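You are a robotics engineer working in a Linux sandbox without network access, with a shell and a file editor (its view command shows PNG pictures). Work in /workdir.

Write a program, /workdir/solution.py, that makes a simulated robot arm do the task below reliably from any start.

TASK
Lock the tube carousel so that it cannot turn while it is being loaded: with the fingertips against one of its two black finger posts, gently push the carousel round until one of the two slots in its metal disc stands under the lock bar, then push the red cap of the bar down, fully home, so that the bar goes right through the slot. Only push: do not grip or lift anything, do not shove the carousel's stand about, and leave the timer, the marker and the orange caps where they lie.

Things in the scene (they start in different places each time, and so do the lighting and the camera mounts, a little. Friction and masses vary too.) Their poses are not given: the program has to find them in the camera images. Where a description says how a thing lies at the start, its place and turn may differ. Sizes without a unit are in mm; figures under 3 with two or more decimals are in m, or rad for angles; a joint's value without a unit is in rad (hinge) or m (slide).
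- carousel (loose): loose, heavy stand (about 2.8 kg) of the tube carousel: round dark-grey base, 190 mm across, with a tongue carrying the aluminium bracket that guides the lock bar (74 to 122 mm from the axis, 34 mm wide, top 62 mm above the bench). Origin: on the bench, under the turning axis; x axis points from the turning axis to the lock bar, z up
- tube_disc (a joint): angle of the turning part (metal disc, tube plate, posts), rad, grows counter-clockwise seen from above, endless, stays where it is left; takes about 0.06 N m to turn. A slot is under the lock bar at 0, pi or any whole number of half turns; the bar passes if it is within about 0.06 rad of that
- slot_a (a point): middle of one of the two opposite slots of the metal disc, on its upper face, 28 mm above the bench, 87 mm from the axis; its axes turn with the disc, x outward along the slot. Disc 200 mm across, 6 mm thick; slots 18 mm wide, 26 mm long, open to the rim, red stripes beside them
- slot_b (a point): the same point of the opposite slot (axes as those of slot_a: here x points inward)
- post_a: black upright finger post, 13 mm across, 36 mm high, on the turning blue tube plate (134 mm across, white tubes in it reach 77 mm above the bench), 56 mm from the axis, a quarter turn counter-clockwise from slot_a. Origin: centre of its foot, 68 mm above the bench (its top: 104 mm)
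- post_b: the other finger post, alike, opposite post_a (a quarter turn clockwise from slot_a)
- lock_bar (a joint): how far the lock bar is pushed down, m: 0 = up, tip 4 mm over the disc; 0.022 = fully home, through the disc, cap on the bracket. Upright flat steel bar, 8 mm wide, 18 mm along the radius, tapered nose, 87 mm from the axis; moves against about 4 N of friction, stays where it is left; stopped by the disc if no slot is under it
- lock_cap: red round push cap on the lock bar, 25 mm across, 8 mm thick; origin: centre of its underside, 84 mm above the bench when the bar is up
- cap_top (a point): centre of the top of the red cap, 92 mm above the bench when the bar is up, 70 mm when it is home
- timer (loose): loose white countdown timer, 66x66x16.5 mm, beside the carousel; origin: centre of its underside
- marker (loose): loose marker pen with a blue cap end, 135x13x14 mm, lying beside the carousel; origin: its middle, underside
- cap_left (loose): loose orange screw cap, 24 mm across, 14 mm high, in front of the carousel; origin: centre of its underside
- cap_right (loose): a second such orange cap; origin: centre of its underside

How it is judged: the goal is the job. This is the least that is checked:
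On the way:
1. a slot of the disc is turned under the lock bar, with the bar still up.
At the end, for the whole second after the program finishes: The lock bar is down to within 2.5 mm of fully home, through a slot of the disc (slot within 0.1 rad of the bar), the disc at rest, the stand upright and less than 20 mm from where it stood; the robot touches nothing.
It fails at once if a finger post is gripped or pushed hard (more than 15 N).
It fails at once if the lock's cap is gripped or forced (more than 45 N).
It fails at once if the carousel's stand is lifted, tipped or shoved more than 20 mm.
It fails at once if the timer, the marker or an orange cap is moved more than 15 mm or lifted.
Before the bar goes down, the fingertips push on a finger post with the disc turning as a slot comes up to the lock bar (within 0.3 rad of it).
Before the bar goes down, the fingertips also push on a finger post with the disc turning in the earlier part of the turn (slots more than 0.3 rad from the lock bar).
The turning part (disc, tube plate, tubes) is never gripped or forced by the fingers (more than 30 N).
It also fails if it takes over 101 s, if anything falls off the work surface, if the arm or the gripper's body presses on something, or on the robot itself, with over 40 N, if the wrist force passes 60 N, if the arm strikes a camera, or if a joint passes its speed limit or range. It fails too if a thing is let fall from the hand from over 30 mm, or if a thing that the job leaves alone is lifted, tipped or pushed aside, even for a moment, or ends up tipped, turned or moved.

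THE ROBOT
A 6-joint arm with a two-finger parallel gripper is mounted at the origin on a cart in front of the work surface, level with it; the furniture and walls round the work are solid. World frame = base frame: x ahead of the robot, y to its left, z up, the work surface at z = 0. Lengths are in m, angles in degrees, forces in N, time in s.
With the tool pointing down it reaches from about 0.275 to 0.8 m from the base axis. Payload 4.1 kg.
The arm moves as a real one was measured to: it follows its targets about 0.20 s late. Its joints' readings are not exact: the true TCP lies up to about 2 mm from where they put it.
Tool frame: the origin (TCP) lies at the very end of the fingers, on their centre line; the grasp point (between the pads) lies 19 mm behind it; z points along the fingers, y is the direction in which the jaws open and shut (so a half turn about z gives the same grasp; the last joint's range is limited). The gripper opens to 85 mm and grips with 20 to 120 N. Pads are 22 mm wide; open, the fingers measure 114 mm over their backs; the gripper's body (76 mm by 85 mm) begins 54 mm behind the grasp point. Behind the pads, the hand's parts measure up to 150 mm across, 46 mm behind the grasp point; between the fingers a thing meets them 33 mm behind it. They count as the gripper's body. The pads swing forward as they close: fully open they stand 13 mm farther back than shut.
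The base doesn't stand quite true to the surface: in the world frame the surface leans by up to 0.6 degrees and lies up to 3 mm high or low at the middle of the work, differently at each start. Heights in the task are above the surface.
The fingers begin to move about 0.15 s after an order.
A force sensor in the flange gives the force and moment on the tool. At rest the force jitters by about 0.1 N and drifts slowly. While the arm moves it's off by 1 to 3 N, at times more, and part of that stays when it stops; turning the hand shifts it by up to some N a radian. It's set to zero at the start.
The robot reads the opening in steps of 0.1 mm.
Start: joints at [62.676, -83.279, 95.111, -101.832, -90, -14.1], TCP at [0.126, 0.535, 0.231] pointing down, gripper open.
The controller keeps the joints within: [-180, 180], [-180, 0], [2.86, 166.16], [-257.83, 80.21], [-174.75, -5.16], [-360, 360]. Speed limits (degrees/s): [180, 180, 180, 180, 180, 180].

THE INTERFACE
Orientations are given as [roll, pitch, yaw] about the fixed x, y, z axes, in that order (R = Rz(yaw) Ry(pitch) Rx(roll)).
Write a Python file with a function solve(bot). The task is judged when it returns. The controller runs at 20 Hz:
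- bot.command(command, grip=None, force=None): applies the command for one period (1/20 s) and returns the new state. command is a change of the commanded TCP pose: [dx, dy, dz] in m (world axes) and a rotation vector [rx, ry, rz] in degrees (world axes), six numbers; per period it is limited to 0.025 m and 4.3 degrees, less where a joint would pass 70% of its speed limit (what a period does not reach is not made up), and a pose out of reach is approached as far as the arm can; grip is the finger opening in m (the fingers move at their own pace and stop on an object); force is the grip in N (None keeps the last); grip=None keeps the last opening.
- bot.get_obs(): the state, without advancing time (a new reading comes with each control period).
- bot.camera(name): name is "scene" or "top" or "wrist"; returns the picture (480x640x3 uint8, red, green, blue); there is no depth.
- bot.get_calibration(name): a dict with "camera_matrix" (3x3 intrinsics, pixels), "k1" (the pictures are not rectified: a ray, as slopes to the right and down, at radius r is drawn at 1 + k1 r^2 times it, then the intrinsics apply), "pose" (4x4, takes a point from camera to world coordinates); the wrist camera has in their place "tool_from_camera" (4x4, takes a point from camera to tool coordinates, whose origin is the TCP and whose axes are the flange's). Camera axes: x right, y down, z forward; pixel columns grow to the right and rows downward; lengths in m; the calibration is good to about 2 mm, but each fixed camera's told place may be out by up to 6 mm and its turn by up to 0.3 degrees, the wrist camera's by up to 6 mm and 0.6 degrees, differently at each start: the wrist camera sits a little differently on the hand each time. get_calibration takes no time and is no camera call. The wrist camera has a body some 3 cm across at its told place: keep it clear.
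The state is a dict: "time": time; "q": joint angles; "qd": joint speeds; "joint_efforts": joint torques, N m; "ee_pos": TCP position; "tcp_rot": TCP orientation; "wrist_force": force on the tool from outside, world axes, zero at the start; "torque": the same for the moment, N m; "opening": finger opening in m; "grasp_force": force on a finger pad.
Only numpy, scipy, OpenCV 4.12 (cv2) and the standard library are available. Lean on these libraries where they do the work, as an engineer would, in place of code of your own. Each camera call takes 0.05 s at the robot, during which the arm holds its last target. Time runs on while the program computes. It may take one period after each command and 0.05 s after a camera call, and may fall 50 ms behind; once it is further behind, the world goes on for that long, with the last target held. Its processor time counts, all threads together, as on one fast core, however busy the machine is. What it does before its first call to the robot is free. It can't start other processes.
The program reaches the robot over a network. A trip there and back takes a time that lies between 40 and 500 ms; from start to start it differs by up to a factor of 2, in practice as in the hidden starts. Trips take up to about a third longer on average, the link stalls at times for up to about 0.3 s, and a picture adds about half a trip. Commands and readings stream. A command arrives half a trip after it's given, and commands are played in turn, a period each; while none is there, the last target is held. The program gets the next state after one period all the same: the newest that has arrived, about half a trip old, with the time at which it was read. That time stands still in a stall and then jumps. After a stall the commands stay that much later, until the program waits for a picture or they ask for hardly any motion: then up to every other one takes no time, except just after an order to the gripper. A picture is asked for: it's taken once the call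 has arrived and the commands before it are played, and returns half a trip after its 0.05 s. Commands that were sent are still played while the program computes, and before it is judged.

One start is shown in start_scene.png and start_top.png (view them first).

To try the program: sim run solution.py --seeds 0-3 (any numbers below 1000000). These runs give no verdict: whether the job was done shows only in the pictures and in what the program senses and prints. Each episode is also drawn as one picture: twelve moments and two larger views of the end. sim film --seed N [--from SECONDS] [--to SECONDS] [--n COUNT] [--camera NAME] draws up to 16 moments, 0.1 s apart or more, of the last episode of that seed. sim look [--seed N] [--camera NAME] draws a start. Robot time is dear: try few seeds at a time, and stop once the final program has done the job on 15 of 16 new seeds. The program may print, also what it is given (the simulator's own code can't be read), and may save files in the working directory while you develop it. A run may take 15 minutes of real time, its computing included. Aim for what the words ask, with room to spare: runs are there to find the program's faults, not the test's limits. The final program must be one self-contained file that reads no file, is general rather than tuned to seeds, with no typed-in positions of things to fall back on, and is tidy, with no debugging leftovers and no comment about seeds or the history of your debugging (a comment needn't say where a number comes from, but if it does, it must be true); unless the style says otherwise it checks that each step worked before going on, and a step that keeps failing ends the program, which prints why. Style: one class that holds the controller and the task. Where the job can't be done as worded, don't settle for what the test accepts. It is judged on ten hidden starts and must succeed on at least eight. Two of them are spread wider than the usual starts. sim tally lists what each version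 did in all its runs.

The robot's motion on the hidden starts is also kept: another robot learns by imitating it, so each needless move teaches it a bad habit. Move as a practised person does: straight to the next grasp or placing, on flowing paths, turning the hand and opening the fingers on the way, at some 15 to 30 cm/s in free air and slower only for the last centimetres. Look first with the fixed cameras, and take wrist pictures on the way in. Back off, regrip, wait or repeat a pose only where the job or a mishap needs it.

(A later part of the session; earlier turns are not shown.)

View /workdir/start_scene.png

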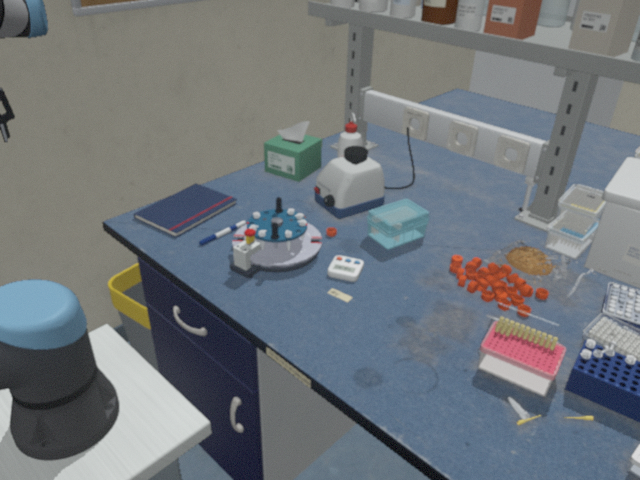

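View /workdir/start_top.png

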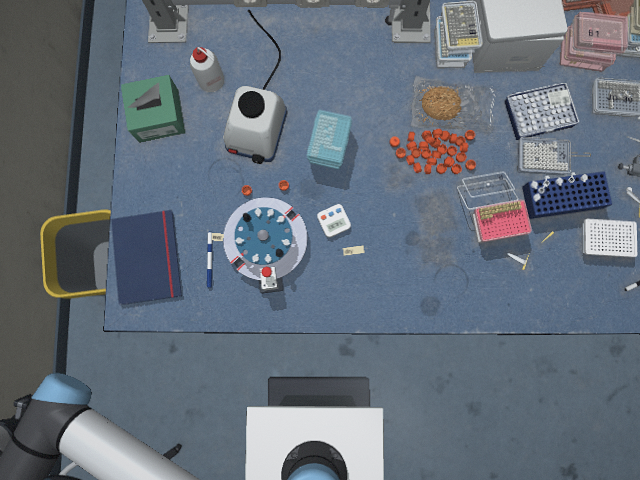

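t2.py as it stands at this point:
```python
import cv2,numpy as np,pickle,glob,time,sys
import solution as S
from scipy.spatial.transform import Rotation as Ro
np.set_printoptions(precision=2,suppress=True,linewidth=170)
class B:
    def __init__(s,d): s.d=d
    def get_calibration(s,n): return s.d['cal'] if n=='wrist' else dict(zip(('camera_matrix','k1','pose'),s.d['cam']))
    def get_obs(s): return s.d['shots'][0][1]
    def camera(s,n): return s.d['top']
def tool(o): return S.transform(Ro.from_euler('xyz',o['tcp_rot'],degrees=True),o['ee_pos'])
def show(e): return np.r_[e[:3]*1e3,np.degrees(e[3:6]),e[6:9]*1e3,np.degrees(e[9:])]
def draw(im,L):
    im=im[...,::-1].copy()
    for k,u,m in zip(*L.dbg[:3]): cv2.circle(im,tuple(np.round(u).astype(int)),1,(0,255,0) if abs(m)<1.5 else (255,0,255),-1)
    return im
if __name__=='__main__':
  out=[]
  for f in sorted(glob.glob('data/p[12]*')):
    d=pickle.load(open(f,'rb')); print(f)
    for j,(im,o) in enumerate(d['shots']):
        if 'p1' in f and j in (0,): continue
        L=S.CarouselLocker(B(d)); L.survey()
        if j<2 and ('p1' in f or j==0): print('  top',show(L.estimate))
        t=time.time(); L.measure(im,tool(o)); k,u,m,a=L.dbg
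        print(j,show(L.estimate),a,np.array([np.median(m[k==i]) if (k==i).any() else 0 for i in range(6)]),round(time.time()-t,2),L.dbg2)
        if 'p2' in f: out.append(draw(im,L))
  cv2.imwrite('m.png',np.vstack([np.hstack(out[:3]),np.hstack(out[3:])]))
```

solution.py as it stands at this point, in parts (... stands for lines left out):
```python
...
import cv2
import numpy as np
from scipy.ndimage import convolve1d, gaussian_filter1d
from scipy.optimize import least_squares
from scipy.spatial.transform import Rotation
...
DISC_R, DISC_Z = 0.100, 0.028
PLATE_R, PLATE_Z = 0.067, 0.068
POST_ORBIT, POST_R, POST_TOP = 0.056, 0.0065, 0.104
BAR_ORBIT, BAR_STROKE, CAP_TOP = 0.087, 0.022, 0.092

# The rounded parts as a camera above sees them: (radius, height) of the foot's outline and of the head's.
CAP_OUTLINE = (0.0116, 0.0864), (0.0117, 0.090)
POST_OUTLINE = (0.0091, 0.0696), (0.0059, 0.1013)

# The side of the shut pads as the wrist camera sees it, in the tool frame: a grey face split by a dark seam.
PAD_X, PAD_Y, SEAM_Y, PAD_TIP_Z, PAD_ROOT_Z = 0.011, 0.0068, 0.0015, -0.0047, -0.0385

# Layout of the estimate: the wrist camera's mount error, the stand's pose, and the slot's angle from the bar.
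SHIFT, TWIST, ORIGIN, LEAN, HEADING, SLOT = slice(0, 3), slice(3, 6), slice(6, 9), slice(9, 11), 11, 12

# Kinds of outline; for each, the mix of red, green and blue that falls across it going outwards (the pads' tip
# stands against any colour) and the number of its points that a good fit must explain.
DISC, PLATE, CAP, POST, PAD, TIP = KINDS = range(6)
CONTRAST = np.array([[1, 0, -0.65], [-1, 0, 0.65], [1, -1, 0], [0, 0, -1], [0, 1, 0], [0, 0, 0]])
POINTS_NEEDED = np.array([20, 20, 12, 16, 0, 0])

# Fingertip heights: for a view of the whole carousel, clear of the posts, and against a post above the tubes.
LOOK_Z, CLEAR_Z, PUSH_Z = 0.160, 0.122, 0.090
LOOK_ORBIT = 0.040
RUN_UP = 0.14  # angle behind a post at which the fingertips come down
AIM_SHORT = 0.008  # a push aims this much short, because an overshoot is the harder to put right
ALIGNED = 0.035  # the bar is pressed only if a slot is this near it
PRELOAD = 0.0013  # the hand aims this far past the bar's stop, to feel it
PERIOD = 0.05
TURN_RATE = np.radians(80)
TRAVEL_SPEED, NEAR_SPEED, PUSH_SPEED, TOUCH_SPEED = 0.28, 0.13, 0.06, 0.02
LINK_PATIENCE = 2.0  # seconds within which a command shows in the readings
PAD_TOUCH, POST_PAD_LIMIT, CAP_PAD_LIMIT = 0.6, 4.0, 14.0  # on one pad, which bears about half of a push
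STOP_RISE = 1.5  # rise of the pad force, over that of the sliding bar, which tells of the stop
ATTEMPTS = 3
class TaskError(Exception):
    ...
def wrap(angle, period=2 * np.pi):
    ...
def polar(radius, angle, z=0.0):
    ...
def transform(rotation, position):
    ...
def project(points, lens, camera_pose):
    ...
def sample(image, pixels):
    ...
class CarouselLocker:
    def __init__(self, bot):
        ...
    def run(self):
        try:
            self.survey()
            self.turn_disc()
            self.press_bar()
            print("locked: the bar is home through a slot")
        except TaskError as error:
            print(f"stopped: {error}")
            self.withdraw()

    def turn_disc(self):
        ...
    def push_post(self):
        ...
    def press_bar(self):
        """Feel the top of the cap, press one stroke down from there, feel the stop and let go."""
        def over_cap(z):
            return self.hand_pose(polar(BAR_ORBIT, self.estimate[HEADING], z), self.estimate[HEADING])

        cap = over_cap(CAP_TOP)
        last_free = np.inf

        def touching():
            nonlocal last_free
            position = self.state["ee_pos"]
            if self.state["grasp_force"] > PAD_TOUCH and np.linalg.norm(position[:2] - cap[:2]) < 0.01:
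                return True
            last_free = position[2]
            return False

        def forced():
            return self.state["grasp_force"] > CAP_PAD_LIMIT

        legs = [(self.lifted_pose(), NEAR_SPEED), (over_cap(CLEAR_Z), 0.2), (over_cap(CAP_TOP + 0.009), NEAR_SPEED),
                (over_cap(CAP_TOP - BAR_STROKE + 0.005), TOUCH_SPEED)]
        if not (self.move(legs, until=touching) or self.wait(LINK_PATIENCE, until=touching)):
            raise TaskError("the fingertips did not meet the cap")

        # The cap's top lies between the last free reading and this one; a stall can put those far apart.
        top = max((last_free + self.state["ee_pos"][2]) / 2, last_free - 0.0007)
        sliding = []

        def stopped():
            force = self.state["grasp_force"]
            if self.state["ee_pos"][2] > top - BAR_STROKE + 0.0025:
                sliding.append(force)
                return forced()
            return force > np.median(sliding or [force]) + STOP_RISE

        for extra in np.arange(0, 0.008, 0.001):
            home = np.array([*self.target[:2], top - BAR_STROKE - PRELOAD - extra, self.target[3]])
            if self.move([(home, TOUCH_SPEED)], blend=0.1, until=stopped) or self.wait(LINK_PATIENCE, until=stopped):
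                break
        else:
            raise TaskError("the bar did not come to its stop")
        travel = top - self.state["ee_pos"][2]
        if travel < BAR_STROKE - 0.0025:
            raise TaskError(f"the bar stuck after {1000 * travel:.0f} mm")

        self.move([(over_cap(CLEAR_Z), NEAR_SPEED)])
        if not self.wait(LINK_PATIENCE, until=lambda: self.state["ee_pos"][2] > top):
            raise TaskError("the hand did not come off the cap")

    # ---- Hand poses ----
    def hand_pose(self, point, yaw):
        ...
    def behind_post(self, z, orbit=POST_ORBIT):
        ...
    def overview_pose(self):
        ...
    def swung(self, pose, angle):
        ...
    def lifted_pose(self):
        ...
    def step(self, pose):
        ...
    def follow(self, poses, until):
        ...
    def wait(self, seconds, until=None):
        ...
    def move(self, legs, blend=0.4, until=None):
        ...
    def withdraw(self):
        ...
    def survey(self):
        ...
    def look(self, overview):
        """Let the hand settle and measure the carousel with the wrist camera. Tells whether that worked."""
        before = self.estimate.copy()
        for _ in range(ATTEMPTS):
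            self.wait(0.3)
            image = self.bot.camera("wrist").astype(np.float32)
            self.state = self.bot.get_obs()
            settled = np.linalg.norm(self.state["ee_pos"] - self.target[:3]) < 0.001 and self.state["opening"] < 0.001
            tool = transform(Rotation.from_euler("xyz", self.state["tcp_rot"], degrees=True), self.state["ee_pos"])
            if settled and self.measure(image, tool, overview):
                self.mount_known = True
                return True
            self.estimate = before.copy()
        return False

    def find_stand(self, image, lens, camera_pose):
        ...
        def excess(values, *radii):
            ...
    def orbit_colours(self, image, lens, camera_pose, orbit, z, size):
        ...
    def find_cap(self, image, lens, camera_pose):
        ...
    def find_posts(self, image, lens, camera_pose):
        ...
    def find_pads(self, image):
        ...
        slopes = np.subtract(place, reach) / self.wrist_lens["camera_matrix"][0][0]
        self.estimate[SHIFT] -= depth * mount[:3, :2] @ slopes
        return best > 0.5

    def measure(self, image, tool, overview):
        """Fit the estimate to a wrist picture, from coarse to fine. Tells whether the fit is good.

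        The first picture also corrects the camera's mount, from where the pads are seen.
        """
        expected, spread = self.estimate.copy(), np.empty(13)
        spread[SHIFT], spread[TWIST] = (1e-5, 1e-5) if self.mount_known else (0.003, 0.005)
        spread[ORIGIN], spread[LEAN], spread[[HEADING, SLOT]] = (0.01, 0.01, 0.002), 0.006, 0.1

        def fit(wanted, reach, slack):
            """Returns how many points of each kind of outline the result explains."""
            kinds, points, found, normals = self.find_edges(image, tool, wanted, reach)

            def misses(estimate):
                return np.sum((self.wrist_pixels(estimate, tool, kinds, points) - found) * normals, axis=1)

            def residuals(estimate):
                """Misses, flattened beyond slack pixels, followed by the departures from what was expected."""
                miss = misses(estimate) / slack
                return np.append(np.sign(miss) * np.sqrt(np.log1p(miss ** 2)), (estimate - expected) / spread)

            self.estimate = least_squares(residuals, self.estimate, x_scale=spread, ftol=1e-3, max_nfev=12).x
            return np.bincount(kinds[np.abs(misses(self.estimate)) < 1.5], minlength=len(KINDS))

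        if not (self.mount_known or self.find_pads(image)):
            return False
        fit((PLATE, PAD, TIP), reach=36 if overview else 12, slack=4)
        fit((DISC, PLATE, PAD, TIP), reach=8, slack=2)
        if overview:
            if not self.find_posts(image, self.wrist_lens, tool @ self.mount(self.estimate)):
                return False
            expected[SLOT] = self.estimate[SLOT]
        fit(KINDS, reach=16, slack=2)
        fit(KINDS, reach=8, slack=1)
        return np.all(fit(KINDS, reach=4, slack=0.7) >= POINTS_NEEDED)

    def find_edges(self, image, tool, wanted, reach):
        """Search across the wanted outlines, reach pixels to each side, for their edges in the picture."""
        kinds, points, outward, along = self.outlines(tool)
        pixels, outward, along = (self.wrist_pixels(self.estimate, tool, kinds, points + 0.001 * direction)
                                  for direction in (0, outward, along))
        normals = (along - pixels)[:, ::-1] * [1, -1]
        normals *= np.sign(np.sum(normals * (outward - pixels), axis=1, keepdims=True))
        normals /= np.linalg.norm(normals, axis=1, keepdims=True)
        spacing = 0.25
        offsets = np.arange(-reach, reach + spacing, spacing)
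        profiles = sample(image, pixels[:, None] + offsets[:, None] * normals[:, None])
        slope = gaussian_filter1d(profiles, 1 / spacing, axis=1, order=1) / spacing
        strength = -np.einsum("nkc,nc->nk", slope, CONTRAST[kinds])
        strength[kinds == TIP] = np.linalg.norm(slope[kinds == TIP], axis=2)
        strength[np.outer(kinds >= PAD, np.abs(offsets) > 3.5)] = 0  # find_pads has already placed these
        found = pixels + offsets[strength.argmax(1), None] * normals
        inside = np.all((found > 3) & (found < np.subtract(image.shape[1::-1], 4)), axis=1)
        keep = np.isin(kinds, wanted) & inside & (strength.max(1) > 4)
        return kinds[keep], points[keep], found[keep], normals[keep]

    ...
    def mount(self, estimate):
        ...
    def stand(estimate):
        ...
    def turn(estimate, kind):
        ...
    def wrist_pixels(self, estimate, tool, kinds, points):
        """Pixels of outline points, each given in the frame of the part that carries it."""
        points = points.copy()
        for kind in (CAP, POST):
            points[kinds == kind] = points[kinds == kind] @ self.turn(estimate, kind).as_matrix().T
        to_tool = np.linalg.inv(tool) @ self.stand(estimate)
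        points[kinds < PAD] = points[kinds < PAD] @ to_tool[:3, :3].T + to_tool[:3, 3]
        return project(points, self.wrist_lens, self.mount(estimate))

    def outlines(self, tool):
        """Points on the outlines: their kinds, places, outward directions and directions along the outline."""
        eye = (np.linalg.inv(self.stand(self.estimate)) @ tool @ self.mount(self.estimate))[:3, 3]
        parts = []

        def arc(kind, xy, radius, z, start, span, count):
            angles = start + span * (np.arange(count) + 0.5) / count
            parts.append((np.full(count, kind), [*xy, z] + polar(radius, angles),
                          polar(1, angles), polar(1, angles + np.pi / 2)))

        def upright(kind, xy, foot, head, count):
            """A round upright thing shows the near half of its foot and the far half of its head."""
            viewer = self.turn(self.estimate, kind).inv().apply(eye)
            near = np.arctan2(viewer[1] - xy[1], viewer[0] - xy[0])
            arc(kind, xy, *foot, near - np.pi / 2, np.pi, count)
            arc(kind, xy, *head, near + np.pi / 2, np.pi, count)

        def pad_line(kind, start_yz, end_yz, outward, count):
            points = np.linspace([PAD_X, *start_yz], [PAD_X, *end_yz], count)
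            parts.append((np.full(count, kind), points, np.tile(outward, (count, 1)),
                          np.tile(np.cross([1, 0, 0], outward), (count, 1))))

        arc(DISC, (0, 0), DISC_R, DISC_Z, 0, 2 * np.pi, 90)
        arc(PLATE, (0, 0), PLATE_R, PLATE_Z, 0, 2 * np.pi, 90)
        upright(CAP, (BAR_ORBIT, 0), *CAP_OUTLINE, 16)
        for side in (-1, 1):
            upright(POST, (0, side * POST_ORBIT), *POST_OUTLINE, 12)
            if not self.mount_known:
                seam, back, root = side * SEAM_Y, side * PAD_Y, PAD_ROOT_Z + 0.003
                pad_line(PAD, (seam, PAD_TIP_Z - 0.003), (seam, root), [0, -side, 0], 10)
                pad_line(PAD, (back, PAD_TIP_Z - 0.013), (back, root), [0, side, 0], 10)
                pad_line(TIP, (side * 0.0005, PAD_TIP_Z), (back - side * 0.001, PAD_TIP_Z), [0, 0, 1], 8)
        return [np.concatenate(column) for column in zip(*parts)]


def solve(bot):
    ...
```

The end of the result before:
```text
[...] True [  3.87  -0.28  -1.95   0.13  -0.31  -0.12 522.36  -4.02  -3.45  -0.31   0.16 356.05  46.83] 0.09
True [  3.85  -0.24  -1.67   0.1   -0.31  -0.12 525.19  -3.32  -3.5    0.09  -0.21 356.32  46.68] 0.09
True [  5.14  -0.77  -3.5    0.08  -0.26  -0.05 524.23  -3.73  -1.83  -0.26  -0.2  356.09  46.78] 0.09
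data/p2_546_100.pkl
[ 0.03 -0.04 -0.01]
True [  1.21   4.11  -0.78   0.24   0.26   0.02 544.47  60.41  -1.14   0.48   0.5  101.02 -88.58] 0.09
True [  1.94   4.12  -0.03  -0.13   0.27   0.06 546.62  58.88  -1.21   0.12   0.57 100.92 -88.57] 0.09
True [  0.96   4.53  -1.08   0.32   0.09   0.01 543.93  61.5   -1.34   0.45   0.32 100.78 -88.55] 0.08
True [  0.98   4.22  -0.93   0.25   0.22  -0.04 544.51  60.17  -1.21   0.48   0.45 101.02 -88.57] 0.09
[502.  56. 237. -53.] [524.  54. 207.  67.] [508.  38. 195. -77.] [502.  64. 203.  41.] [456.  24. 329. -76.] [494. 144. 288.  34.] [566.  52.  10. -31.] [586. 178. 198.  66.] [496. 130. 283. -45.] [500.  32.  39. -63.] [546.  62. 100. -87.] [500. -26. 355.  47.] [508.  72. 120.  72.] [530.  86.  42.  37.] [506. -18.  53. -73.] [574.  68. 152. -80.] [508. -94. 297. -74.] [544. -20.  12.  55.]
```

```bash
cd /workdir; cat solution.py dev1.txt dev2.txt > dev.py; sim run dev.py --seeds 0-5
```

```text
seed 0: ran (14.43 s, 0.12 s of it while the program computed)
  peaks (forces smoothed over 0.04 s; joint_speed as a share of its limit): {'wrist_N': 17.93, 'joint_speed': 0.46}
  printed:
    4.1 True [  0.8  -0.7   4.1   0.1   0.    0.  513.   84.4   0.3  -0.    0.  238.3 -51.6] [78 75 32 47 37 14] rest 0.07
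    7.3 True [  0.8  -0.7   4.1   0.1   0.    0.  511.8  87.1   0.4   0.4  -0.3 238.4  -2.1] [55 64 30 45  0  0] rest 0.14
    8.6 True [  0.8  -0.7   4.1   0.1   0.    0.  511.8  87.1   0.4   0.4  -0.4 238.2  -0.3] [54 64 30 46  0  0] rest 0.11
    locked: the bar is home through a slot
    touch-pred 3.8 travel 22.2 cap pad max 8.5 post pad max 0.8 q6 -253..-14
seed 1: ran (14.19 s, 0.21 s of it while the program computed)
  peaks (forces smoothed over 0.04 s; joint_speed as a share of its limit): {'wrist_N': 16.98, 'joint_speed': 0.29}
  printed:
    4.4 True [  0.9   4.9   1.2   0.2  -0.1  -0.  507.1  60.5  -1.5   0.2   0.4 207.2  66.8] [72 78 27 47 40 14] rest 0.04
    8.0 True [  0.9   4.9   1.2   0.2  -0.1  -0.  508.3  60.3  -1.3   0.2   0.3 206.8   0.7] [51 51 30 35  0  0] rest 0.18
    locked: the bar is home through a slot
    touch-pred 1.9 travel 22.1 cap pad max 8.1 post pad max 0.8 q6 -14..140
seed 2: ran (14.06 s, 0.13 s of it while the program computed)
  peaks (forces smoothed over 0.04 s; joint_speed as a share of its limit): {'wrist_N': 18.3, 'joint_speed': 0.31}
  printed:
    4.3 True [  4.8  -0.2  -1.6  -0.2  -0.1  -0.2 504.1  58.    0.4   0.3  -0.1 195.1 -77.9] [78 79 32 48 40  9] rest 0.06
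    7.9 True [  4.8  -0.2  -1.6  -0.2  -0.1  -0.2 503.7  58.6   0.3   0.7  -0.3 195.4  -1.8] [56 65 32 47  0  0] rest 0.29
    locked: the bar is home through a slot
    touch-pred 0.2 travel 22.0 cap pad max 8.7 post pad max 1.8 q6 -209..-14
seed 3: ran (14.96 s, 0.13 s of it while the program computed)
  peaks (forces smoothed over 0.04 s; joint_speed as a share of its limit): {'wrist_N': 18.57, 'joint_speed': 0.3}
  printed:
    4.8 True [ -0.7  -0.3   0.1   0.3   0.1   0.1 496.9  87.7  -1.2   0.3  -0.4 203.   40.2] [71 67 32 48 30 15] rest 0.03
    8.1 True [ -0.7  -0.3   0.1   0.3   0.1   0.1 496.6  88.2  -0.9   0.4  -0.5 202.9   0.5] [44 47 31 34  0  0] rest 0.16
    locked: the bar is home through a slot
    touch-pred -1.1 travel 22.1 cap pad max 8.9 post pad max 0.7 q6 -14..147
seed 4: ran (14.97 s, 0.22 s of it while the program computed)
  peaks (forces smoothed over 0.04 s; joint_speed as a share of its limit): {'wrist_N': 17.22, 'joint_speed': 0.37}
  printed:
    4.6 True [ -3.2   1.6  -1.6   0.   -0.2  -0.  483.6  33.8  -1.1   0.2   0.  329.7 -77.1] [74 80 32 48 40 16] rest 0.02
    8.1 True [ -3.2   1.6  -1.6   0.   -0.2  -0.  480.2  32.3  -0.7   0.6   0.6 329.9  -2.1] [50 61 24 46  0  0] rest 0.2
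    9.4 True [ -3.2   1.6  -1.6   0.   -0.2  -0.  480.1  32.3  -0.7   0.6   0.7 329.6  -0.1] [52 64 24 46  0  0] rest 0.16
    locked: the bar is home through a slot
    touch-pred 5.1 travel 21.8 cap pad max 7.9 post pad max 0.8 q6 -14..107
seed 5: ran (12.75 s, 0.07 s of it while the program computed)
  peaks (forces smoothed over 0.04 s; joint_speed as a share of its limit): {'wrist_N': 8.15, 'joint_speed': 0.29}
  printed:
    3.9 True [ -4.7  -0.9  -2.8   0.1   0.    0.  497.5 162.   -0.1   0.5   0.3 286.5  35.5] [66 70 29 48 30 14] rest 0.03
    6.7 True [ -4.7  -0.9  -2.8   0.1   0.    0.  497.7 163.4   0.2   0.8   0.5 286.2   0.7] [48 55 21 35  0  0] rest 0.18
    locked: the bar is home through a slot
    touch-pred 2.0 travel 22.2 cap pad max 4.0 post pad max 1.9 q6 -14..79
seed 0 drawn, picture: /workdir/pics/film_13_0.png
seed 1 drawn, picture: /workdir/pics/film_13_1.png
seed 2 drawn, picture: /workdir/pics/film_13_2.png
seed 3 drawn, picture: /workdir/pics/film_13_3.png
seed 4 drawn, picture: /workdir/pics/film_13_4.png
seed 5 drawn, picture: /workdir/pics/film_13_5.png
6 run
```

```bash
cd /workdir; cat > truth.py <<'E'
from t2 import *
import os
from scipy.optimize import least_squares
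class B2:
    def __init__(s,d): s.d=d
    def get_calibration(s,n): return s.d['cal'][n]
    def get_obs(s): return s.d['pics'][0][2]
    def camera(s,n): return s.d['pics'][0][1]
def files(): return sorted(glob.glob('data/r_*')+glob.glob('data/e1_*'),key=os.path.getmtime)
def truth(f):
    d=pickle.load(open(f,'rb')); L=S.CarouselLocker(B2(d)); L.survey(); V=[]
    for j,p in enumerate(d['pics'][1:3]):
        im=p[1].astype(np.float32); T=tool(p[2])
        if j: L.estimate[12]=0
        L.measure(im,T,j==0); k,P,u,n=L.find_edges(im,T,(0,1,2,3,5),4); V.append((T,k,P,u,n)); L.mount_known=True
        if j==0: e0=L.estimate.copy()
    O=[o for c,o in d['log'][d['pics'][-1][3]+15:] if o['grasp_force']>.6]
    fmax=max(O,key=lambda o:o['grasp_force']); home=fmax['ee_pos'][2]+(fmax['grasp_force']-1.8)*.00005
    side=np.sign(e0[12]); sp=np.r_[[.005]*3,[.006]*3,1,1,1,.006,.006,.1,.1]
    def res(x):
        r=[]
        for j,(T,k,P,u,n) in enumerate(V):
            e=x[:13].copy()
            if j: e[12]=x[13]; T=T.copy(); T[:3,3]+=x[14:17]
            m=np.sum((L.wrist_pixels(e,T,k,P)-u)*n,1)/.5; r.append(np.sign(m)*np.sqrt(np.log1p(m*m)))
        r.append([((L.stand(e)@np.r_[S.polar(.087,e[11],.07),1])[2]-home)/.0002])
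        post=(np.linalg.inv(T)@L.stand(e)@np.r_[S.polar(.056,e[11]+e[12]+side*np.pi/2,.095),1])[:2]; res.post=post
        z=np.zeros(13); z[[6,7,8,11,12]]=e0[[6,7,8,11,12]]
        return np.concatenate(r+[(x[:13]-z)/sp,x[14:]/.0002])
    x=least_squares(res,np.r_[e0,L.estimate[12],0,0,0],x_scale=.001).x; res(x)
    print(f[5:],show(x[:13]),'err',(e0-x[:13])[[6,7,8]]*1e3,'post',res.post*1e3)
    return x[:13],d['pics'][1][1],V[0][0],L
if __name__=='__main__':
    R=[truth(f) for f in files()]; pickle.dump([r[:3] for r in R],open('truth.pkl','wb'))
    c=[cv2.resize((255*(r[1][290:480,220:560,::-1]/255.)**.55).astype(np.uint8),None,fx=2.8,fy=2.8,interpolation=cv2.INTER_CUBIC) for r in R[:6]]
    cv2.imwrite('m.png',np.vstack([np.hstack(c[i:i+2]) for i in (0,2,4)]))
E
python3 truth.py
```

View /workdir/m.png

```text
e1_516_357.pkl [  4.78  -1.05  -3.8    0.25  -0.36   0.04 523.85  -2.96  -1.8   -0.17  -0.17 355.6   47.19] err [ 0.38 -0.77 -0.03] post [17.89  0.91]
e1_546_100.pkl [  2.87   3.44  -4.15   0.18   0.3   -0.15 545.9   60.66   2.2    0.37   0.58 101.38 -88.8 ] err [-1.39 -0.49 -3.41] post [17.24 -0.37]
r_503_195.pkl [  3.78  -0.17  -1.78   0.16  -0.18  -0.38 503.61  58.43   0.31   0.55   0.03 195.45 -78.04] err [ 0.48 -0.45  0.13] post [17.21  0.17]
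r_511_238.pkl [  2.34  -2.54   0.07   0.31   0.48   0.04 510.32  85.21   3.88   0.43   0.2  238.5  -51.62] err [ 2.71 -0.77 -3.59] post [17.53  1.98]
r_508_206.pkl [  1.98   4.21  -0.85   0.28  -0.03   0.13 507.55  59.48   0.62   0.2    0.47 206.92  67.02] err [-0.41  1.04 -2.14] post [17.9 -1.2]
r_496_202.pkl [ -0.96  -0.27   0.8    0.31   0.07   0.29 497.27  88.16  -1.89   0.36  -0.43 202.78  40.23] err [-0.41 -0.48  0.68] post [17.47  0.27]
r_497_286.pkl [ -3.76  -0.94  -5.16   0.18  -0.23   0.06 499.18 162.72   1.9    0.72   0.17 286.29  35.59] err [-1.64 -0.74 -2.05] post [17.98 -1.55]
r_480_329.pkl [ -1.65  -0.5   -7.19   0.33   0.3   -0.59 482.22  31.2    4.09   0.14   0.47 330.53 -77.22] err [ 1.37  2.58 -5.21] post [17.85  2.35]
```

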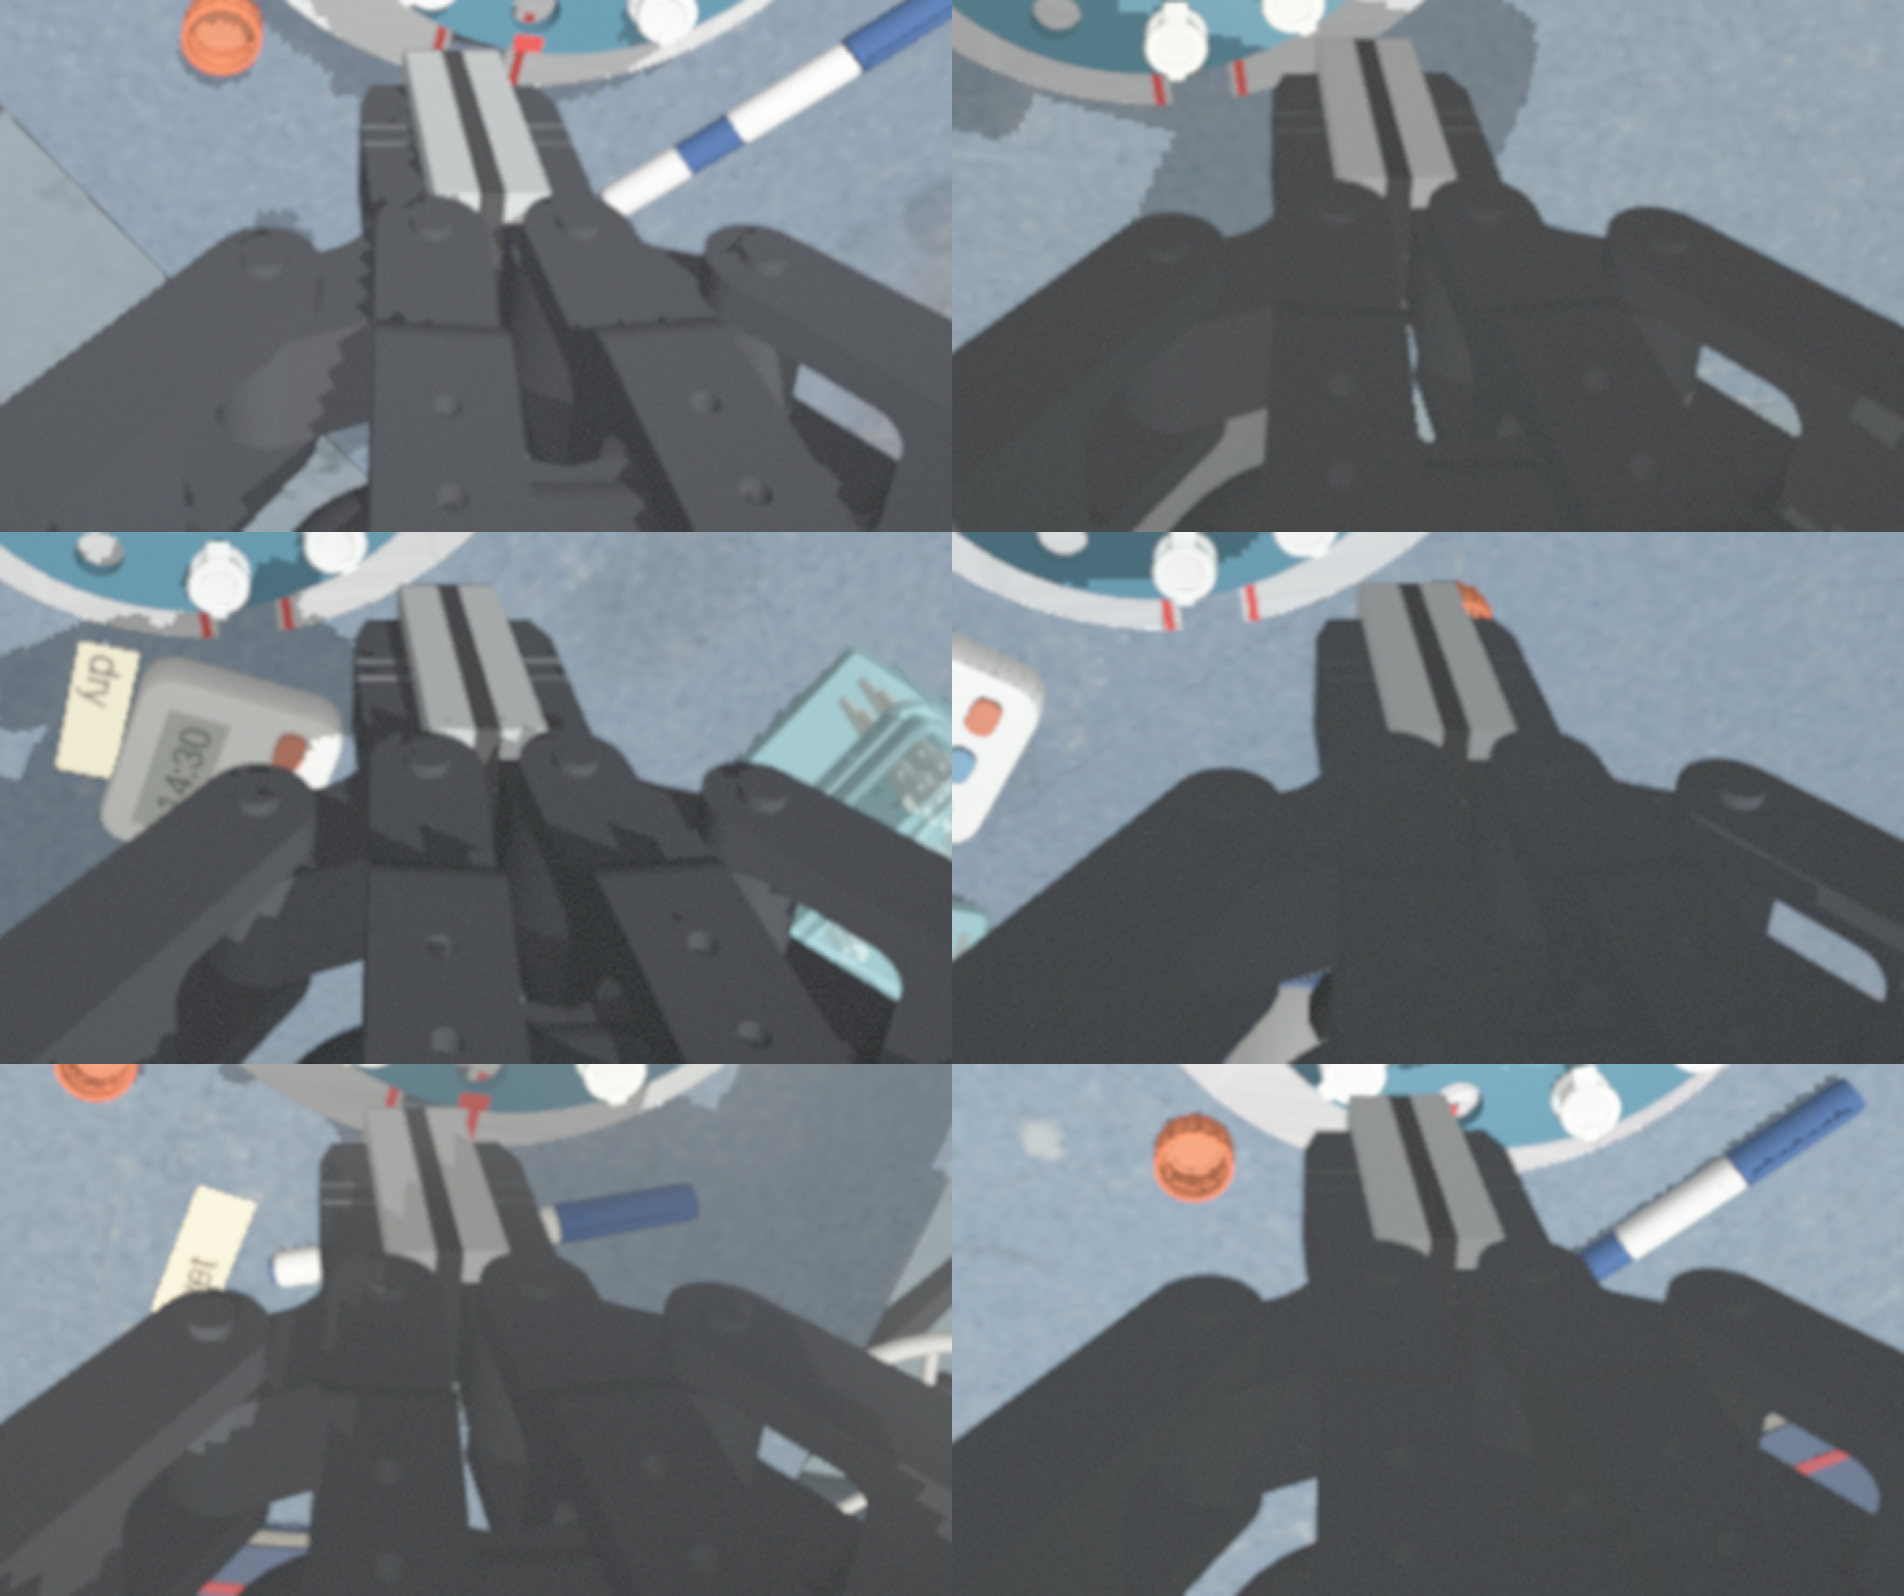

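```bash
cd /workdir; cat > t7.py <<'E'
from truth import *
from scipy.ndimage import gaussian_filter1d as gf
R=pickle.load(open('truth.pkl','rb')); d=pickle.load(open(files()[0],'rb')); L=S.CarouselLocker(B2(d)); lens=L.wrist_lens
def pts(c,side,a,dr=0): return np.c_[np.full(len(a),c[0]),side*(c[1]+(c[3]+dr)*np.sin(a)),c[2]+(c[3]+dr)*np.cos(a)]
m=L.mount(R[2][0])
c=least_squares(lambda v:np.r_[S.project(np.array([.013,-v[0],v[1]]),lens,m)-[314,386],S.project(np.array([.013,v[0],v[1]]),lens,m)-[494,386]],[.027,-.05]); print(c.x*1e3,c.fun)
c=np.r_[.013,c.x,.0055]; A=np.radians(np.linspace(-60,40,14))
for it,reach in enumerate((8,5,3)):
    V=[]
    for e,im,T in R:
        m=L.mount(e)
        for side in (-1,1):
            u=S.project(pts(c,side,A),lens,m); t=S.project(pts(c,side,A+.01),lens,m)-u; o=S.project(pts(c,side,A,.001),lens,m)-u
            n=t[:,::-1]*[1,-1]; n*=np.sign((n*o).sum(1))[:,None]; n/=np.linalg.norm(n,axis=1)[:,None]
            off=np.arange(-reach,reach+.1,.25); p=gf(S.sample(im.astype(np.float32),u[:,None]+off[:,None]*n[:,None])[...,1],4,axis=1,order=1)*4
            V.append((m,side,u+off[p.argmax(1),None]*n,n,p.max(1)>4))
    f=lambda c:np.array([((S.project(pts(c,s,A),lens,m)-u)*n).sum(1)*k for m,s,u,n,k in V])
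    c=least_squares(lambda c:f(c).ravel(),c,x_scale=.001,loss='soft_l1').x; print(c*1e3)
r=f(c); print(r[0::2].mean(0),r[1::2].mean(0),sep='\n'); print(r.std(1),r.mean(1),sep='\n')
E
python3 t7.py
```

```text
[ 25.42 -53.81] [-0.99  0.72 -1.03 -0.14]
[ 11.56  26.17 -51.33   5.91]
[ 11.6   26.15 -51.3    5.86]
[ 11.58  26.14 -51.26   5.84]
[ 0.02  0.09  0.06 -0.03 -0.    0.12  0.19  0.22  0.21  0.34  0.3   0.17  0.16  0.16]
[ 0.05 -0.01 -0.01  0.02 -0.05 -0.05 -0.06 -0.19 -0.22 -0.17 -0.14 -0.15 -0.19 -0.22]
[0.7  0.62 0.46 0.27 0.32 0.25 0.5  0.54 0.21 0.15 0.23 0.41 0.25 0.12 0.44 1.04]
[-0.49 -0.14  0.49 -0.    0.24  0.07  0.49  0.22 -0.15 -0.75 -0.49 -0.29 -0.28  0.37  1.33 -0.27]
```

```bash
cd /workdir; python3 - <<'E'
s=open('solution.py').read()
def rep(a,b):
    global s
    assert a in s,a
    s=s.replace(a,b)
rep("""-0.0047, -0.0385
""","""-0.0047, -0.0385
# The round black knuckle beside each shut finger, likewise: its centre and radius.
KNUCKLE_X, KNUCKLE_Y, KNUCKLE_Z, KNUCKLE_R = 0.0116, 0.0261, -0.0513, 0.0058
""")
rep("""DISC, PLATE, CAP, POST, PAD, TIP = KINDS = range(6)
CONTRAST = np.array([[1, 0, -0.65], [-1, 0, 0.65], [1, -1, 0], [0, 0, -1], [0, 1, 0], [0, 0, 0]])
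POINTS_NEEDED = np.array([20, 20, 12, 16, 0, 0])""","""DISC, PLATE, CAP, POST, SEAM, TIP, KNUCKLE = KINDS = range(7)
HAND = SEAM, TIP, KNUCKLE
CONTRAST = np.array([[1, 0, -0.65], [-1, 0, 0.65], [1, -1, 0], [0, 0, -1], [0, -1, 0], [0, 0, 0], [0, -1, 0]])
POINTS_NEEDED = np.array([20, 20, 12, 16, 0, 0, 0])
MAX_REACH = np.array([40, 40, 40, 40, 3.5, 3.5, 8])  # pixels; the hand's outlines are placed well beforehand""")
rep("fit((PLATE, PAD, TIP), reach","fit((PLATE, *HAND), reach")
rep("fit((DISC, PLATE, PAD, TIP), reach","fit((DISC, PLATE, *HAND), reach")
rep("strength[np.outer(kinds >= PAD, np.abs(offsets) > 3.5)] = 0  # find_pads has already placed these","strength[np.abs(offsets) > MAX_REACH[kinds, None]] = 0")
rep("        points[kinds < PAD] = points[kinds < PAD] @ to_tool[:3, :3].T + to_tool[:3, 3]\n","        on_bench = kinds < min(HAND)\n        points[on_bench] = points[on_bench] @ to_tool[:3, :3].T + to_tool[:3, 3]\n")
a=s.index("        def pad_line"); b=s.index("        arc(DISC")
s=s[:a]+'''        def on_hand(kind, points, outward):
            outward = np.broadcast_to(outward, points.shape)
            parts.append((np.full(len(points), kind), points, outward, np.cross([1, 0, 0], outward)))

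'''+s[b:]
a=s.index("                seam, back, root"); b=s.index("        return [np.concatenate(column)")
s=s[:a]+'''                mirror = np.array([1, side, 1])
                seam = np.linspace([PAD_X, SEAM_Y, PAD_TIP_Z - 0.003], [PAD_X, SEAM_Y, PAD_ROOT_Z + 0.003], 10)
                tip = np.linspace([PAD_X, 0.0005, PAD_TIP_Z], [PAD_X, PAD_Y - 0.001, PAD_TIP_Z], 8)
                spokes = polar(1, np.radians(np.linspace(-60, 40, 14)))[:, ::-1]
                on_hand(SEAM, mirror * seam, [0, side, 0])
                on_hand(TIP, mirror * tip, [0, 0, 1])
                on_hand(KNUCKLE, mirror * ([KNUCKLE_X, KNUCKLE_Y, KNUCKLE_Z] + KNUCKLE_R * spokes), mirror * spokes)
'''+s[b:]
rep("from where the pads are seen.","from where the fingers are seen.")
open('solution.py','w').write(s)
E
sed -i 's/minlength=6/minlength=7/' dev2.txt
cat > t8.py <<'E'
from truth import *
R=pickle.load(open('truth.pkl','rb'))
for f,(e,im,T) in zip(files(),R):
    d=pickle.load(open(f,'rb')); L=S.CarouselLocker(B2(d)); L.survey(); t=time.time(); ok=L.measure(im.astype(np.float32),T,True); t=time.time()-t
    k,P,u,n=L.find_edges(im.astype(np.float32),T,S.KINDS,4); m=np.sum((L.wrist_pixels(L.estimate,T,k,P)-u)*n,1)
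    def inT(e,a,r,z): return (np.linalg.inv(T)@L.stand(e)@np.r_[S.polar(r,a,z),1])[:3]*1e3
    p=lambda e:inT(e,e[11]+e[12]+np.sign(e[12])*np.pi/2,.056,.095)
    print(ok,show(L.estimate)[:6],'post err',p(L.estimate)-p(e),np.bincount(k[abs(m)<1.5]),round(t,2))
E
python3 t8.py
```

```text
True [ 4.52 -1.05 -3.97  0.29 -0.22 -0.27] post err [-0.13  0.46 -0.12] [76 75 32 48 20 15 28] 0.08
True [ 2.76  3.29 -4.04  0.24  0.36  0.08] post err [-0.13  0.2   0.22] [78 74 32 46 20 14 28] 0.07
True [ 4.52 -0.43 -1.82 -0.06 -0.09 -0.3 ] post err [-0.18  0.17 -0.29] [78 77 32 48 20  8 28] 0.06
True [ 2.61 -2.09  0.38  0.19  0.28  0.32] post err [-0.42 -0.17  0.3 ] [78 76 32 47 20 13 28] 0.07
True [ 1.79  4.39 -1.3   0.43 -0.    0.26] post err [ 0.28  0.34 -0.28] [72 79 27 46 20 14 28] 0.06
True [-1.19 -0.53  0.37  0.43  0.24  0.09] post err [ 0.23  0.33 -0.26] [71 67 32 48 20 15 28] 0.06
True [-4.6  -1.62 -4.63  0.31  0.12 -0.24] post err [-0.35  0.57  0.65] [69 69 29 48 20 16 28] 0.06
True [-1.49  0.37 -6.52  0.31  0.03  0.35] post err [-0.6   0.17  0.82] [75 79 32 48 20 16 28] 0.06
```

```bash
cd /workdir; python3 - <<'E'
s=open('solution.py').read()
def rep(a,b):
    global s
    assert a in s,a
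    s=s.replace(a,b)
rep("""        # The cap's top lies between the last free reading and this one; a stall can put those far apart.
        top = max((last_free + self.state["ee_pos"][2]) / 2, last_free - 0.0007)
""","""        # The cap's top lies between the last free reading and this one. If a stall of the link has put those far
        # apart, the camera's figure is the better one, taken on the safe side.
        first_touch = self.state["ee_pos"][2]
        if last_free - first_touch < 0.0025:
            top = (last_free + first_touch) / 2
        else:
            top = np.clip(cap[2] + 0.0005, first_touch, last_free)
""")
rep("blend=0.1, until=stopped) or self.wait(LINK_PATIENCE, until=stopped)","blend=0.1, until=stopped) or self.wait(1.1, until=stopped)")
rep("CAP_TOP + 0.009","CAP_TOP + 0.008")
rep("self.wait(0.3)","self.wait(0.25)")
open('solution.py','w').write(s)
E
cat > t9.py <<'E'
from truth import *
rng=np.random.default_rng(0)
for f in files():
    d=pickle.load(open(f,'rb')); P=d['pics']; L=S.CarouselLocker(B2(d)); L.survey()
    L.measure(P[1][1].astype(np.float32),tool(P[1][2]),True); e1=L.estimate.copy(); L.mount_known=True
    im=P[2][1].astype(np.float32); T=tool(P[2][2]); L.estimate[12]=0; L.measure(im,T,False); t=L.estimate[12]; o=[]
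    for g in (-.8,-.5,-.3,-.2,-.12,-.06,.06,.12,.2,.3,.5,.8):
        L.estimate=e1.copy(); L.estimate[12]=g; o.append(f'{L.estimate[12]-t:.3f}' if L.measure(im,T,False) else 'no')
    print(f[5:],' '.join(o)); o=[]
    for gain,off in (([.45]*3,0),([1.5]*3,0),([1.15,1,.8],0),([.85,1,1.2],0),([.7]*3,50),([1]*3,0),([1]*3,0)):
        tr=lambda im:np.clip(im*gain+off+rng.normal(0,3,im.shape),0,255).astype(np.float32)
        d2=dict(d,pics=[('top',tr(P[0][1]),P[0][2])]); L=S.CarouselLocker(B2(d2))
        try: L.survey()
        except S.TaskError: o.append('TOP'); continue
        a=rng.uniform(0,6.28); L.estimate[6:8]=e1[6:8]+.018*np.r_[np.cos(a),np.sin(a)]; L.estimate[11]+=rng.choice([-.04,.04])
        ok=L.measure(tr(P[1][1]),tool(P[1][2]),True); e=L.estimate.copy(); L.mount_known=True; L.estimate[12]=0; ok2=L.measure(tr(P[2][1]),T,False)
        o.append(f'{int(ok)}{int(ok2)} {np.linalg.norm(e[6:9]-e1[6:9])*1e3:.1f}mm {e[12]-e1[12]:.3f} {L.estimate[12]-t:.3f}')
    print('   ',' | '.join(o))
# height of the mixer
d=pickle.load(open(glob.glob('data/p0*')[0],'rb'))
cv2.imwrite('m.png',np.hstack([d['top'][0],d['scene'][0]])[...,::-1])
E
python3 t9.py
```

View /workdir/m.png

```text
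e1_516_357.pkl no no no no -0.000 -0.001 -0.000 -0.000 no no no no
    11 0.2mm 0.000 0.002 | 11 0.2mm -0.000 -0.002 | 11 0.1mm 0.001 0.001 | 11 0.1mm -0.000 -0.001 | 11 0.1mm 0.001 0.000 | 11 0.1mm 0.000 -0.001 | 11 0.1mm 0.000 -0.001
e1_546_100.pkl no no no no -0.000 -0.000 -0.000 0.000 no no no no
    11 0.3mm 0.000 0.000 | 11 0.2mm 0.000 -0.000 | 11 0.1mm -0.000 -0.001 | 11 0.0mm 0.001 0.001 | 11 0.2mm 0.000 -0.001 | 11 0.2mm 0.001 -0.001 | 11 0.1mm 0.001 -0.000
r_503_195.pkl no no no no -0.000 0.000 0.000 no no no no no
    11 0.3mm -0.001 0.000 | 11 0.2mm 0.001 0.002 | 11 0.2mm -0.000 0.001 | 11 0.2mm 0.001 -0.001 | 11 0.2mm -0.000 -0.000 | 11 0.1mm 0.001 0.000 | 11 0.1mm -0.000 0.000
r_511_238.pkl no no no -0.000 -0.000 0.000 0.000 0.000 no no no no
    11 0.2mm -0.001 -0.001 | 11 0.1mm 0.002 0.000 | 11 0.2mm 0.001 -0.000 | 11 0.2mm 0.000 -0.000 | 11 0.1mm 0.000 -0.001 | 11 0.2mm -0.000 -0.000 | 11 0.0mm 0.000 -0.001
r_508_206.pkl no no no no -0.000 -0.000 -0.000 -0.001 no no no no
    11 0.2mm 0.001 0.001 | 11 0.3mm -0.000 -0.002 | 11 0.1mm 0.000 0.004 | 11 0.2mm -0.001 -0.005 | 11 0.2mm -0.000 0.001 | 11 0.1mm -0.000 0.001 | 11 0.1mm 0.001 0.002
r_496_202.pkl no no no no -0.000 -0.000 0.000 0.000 no no no no
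    11 0.1mm 0.000 0.001 | 11 0.3mm 0.001 -0.002 | 11 0.1mm 0.000 0.000 | 11 0.1mm 0.000 -0.001 | 11 0.1mm 0.001 0.001 | 11 0.1mm -0.000 -0.000 | 11 0.1mm -0.000 -0.000
r_497_286.pkl no no no no -0.000 -0.000 -0.000 0.000 no no no no
    11 0.3mm 0.001 -0.002 | 11 0.3mm 0.002 -0.003 | 11 0.1mm 0.001 0.001 | 11 0.1mm -0.001 -0.004 | 11 0.1mm -0.001 -0.001 | 11 0.2mm -0.000 -0.001 | 11 0.1mm -0.000 0.001
r_480_329.pkl no no no no -0.000 0.000 -0.000 no no no no no
    11 0.1mm -0.000 0.001 | 11 0.5mm -0.001 -0.001 | 11 0.2mm -0.000 0.000 | 11 0.2mm 0.001 0.000 | 11 0.1mm -0.001 -0.000 | 11 0.1mm 0.000 -0.000 | 11 0.1mm -0.000 0.000
```

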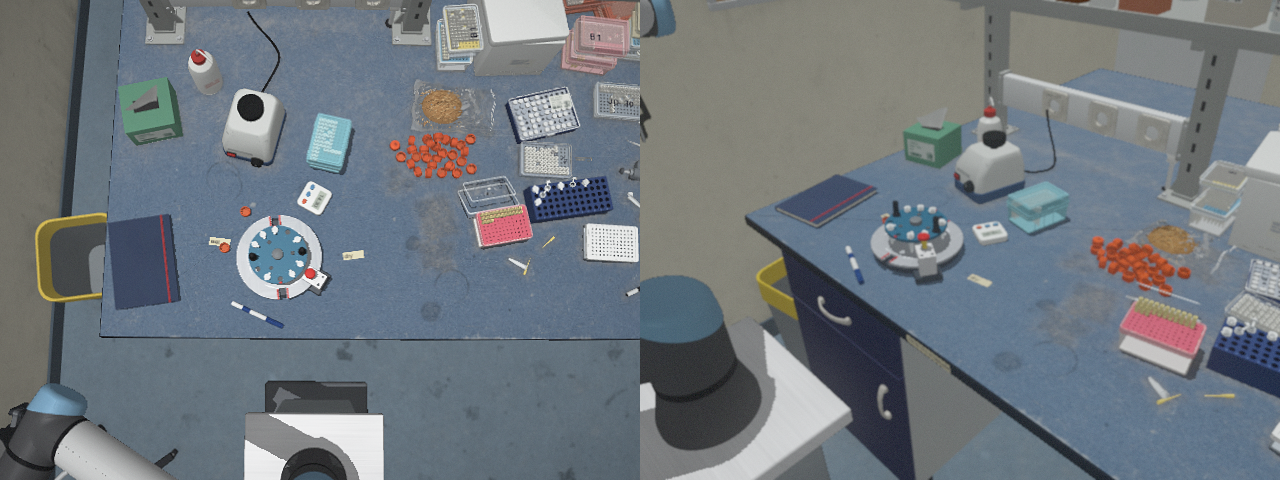

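```bash
cd /workdir; python3 - <<'E'
s=open('solution.py').read()
def rep(a,b):
    global s
    assert a in s,a
    s=s.replace(a,b)
rep("""            self.press_bar()
            print("locked: the bar is home through a slot")""","""            travel = self.press_bar()
            print(f"locked: slot {self.estimate[SLOT]:+.3f} rad from the bar, bar {1000 * travel:.1f} mm down on its stop")""")
rep("feel the stop and let go.\"\"\"","feel the stop and let go. Returns the travel.\"\"\"")
rep("""did not come off the cap")
""","""did not come off the cap")
        return travel
""")
rep("""            print(f"locked: slot {self.estimate[SLOT]:+.3f} rad from the bar, bar {1000 * travel:.1f} mm down on its stop")""","""            print(f"locked: slot {self.estimate[SLOT]:+.3f} rad from the bar, bar pressed {1000 * travel:.1f} mm")""")
open('solution.py','w').write(s)
E
(cat solution.py dev1.txt dev2.txt; cat <<'E'
_p=Dev.push_post; _l=Dev.look
def pp(s):
    global AIM_SHORT
    if not hasattr(s,'once'): s.once=1; AIM_SHORT=-.1 if abs(s.estimate[SLOT])<.8 else .35
    return _p(s)
def lk(s,overview):
    global AIM_SHORT
    if AIM_SHORT!=.008: AIM_SHORT=.008; s.estimate[SLOT]=0
    return _l(s,overview)
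Dev.push_post=pp; Dev.look=lk
E
) > fault.py; sim run fault.py --seeds 6-7
```

```text
seed 6: ran (19.92 s, 0.15 s of it while the program computed)
  peaks (forces smoothed over 0.04 s; joint_speed as a share of its limit): {'wrist_N': 10.95, 'joint_speed': 0.32}
  printed:
    4.7 True [ -0.8  -1.8   2.3   0.4   0.1   0.2 555.   65.9   2.8   0.2   0.5  11.4 -30.3] [78 80 32 48 20 15 28] rest 0.13
    7.8 True [ -0.8  -1.8   2.3   0.4   0.1   0.2 553.6  68.    3.5   0.3   0.6  12.1   5.6] [55 66 28 47  0  0  0] rest 0.17
    10.5 True [ -0.8  -1.8   2.3   0.4   0.1   0.2 552.8  68.3   3.    0.2   0.5  11.6   5.9] [71 75 32 48  0  0  0] rest 0.05
    13.1 True [ -0.8  -1.8   2.3   0.4   0.1   0.2 552.8  67.4   3.    0.    0.6  11.3   0.9] [43 44 30 34  0  0  0] rest 0.07
    locked: slot +0.015 rad from the bar, bar pressed 22.4 mm
    touch-pred 0.4 travel 21.8 cap pad max 5.2 post pad max 0.7 q6 -31..15
seed 7: ran (19.65 s, 0.31 s of it while the program computed)
  peaks (forces smoothed over 0.04 s; joint_speed as a share of its limit): {'wrist_N': 15.77, 'joint_speed': 0.3}
  printed:
    4.2 True [ -0.9   2.1  -0.5   0.5   0.    0.2 569.9 168.4   4.    0.6   0.1 198.1  65.5] [71 71 32 48 20  9 28] rest 0.13
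    7.2 False [ -0.9   2.1  -0.5   0.5   0.    0.2 570.3 169.4   4.3   1.3  -0.  197.8   4.3] [46 57 20  5  0  0  0] rest 0.21
    8.1 False [ -0.9   2.1  -0.5   0.5   0.    0.2 570.2 169.4   4.3   1.2   0.  198.2   3.9] [46 57 20  6  0  0  0] rest 0.16
    9.0 False [ -0.9   2.1  -0.5   0.5   0.    0.2 570.2 169.4   4.3   1.2   0.  198.2   4. ] [46 57 19  5  0  0  0] rest 0.16
    11.2 True [ -0.9   2.1  -0.5   0.5   0.    0.2 569.5 169.6   4.4   0.8  -0.1 198.4  19.5] [67 75 32 48  0  0  0] rest 0.05
    13.8 True [ -0.9   2.1  -0.5   0.5   0.    0.2 570.4 169.3   4.5   1.   -0.2 197.7   0.8] [48 55 32 33  0  0  0] rest 0.22
    locked: slot +0.014 rad from the bar, bar pressed 22.3 mm
    touch-pred -0.8 travel 22.0 cap pad max 7.6 post pad max 1.7 q6 -14..163
seed 6 drawn, picture: /workdir/pics/film_15_6.png
seed 7 drawn, picture: /workdir/pics/film_15_7.png
2 run
```

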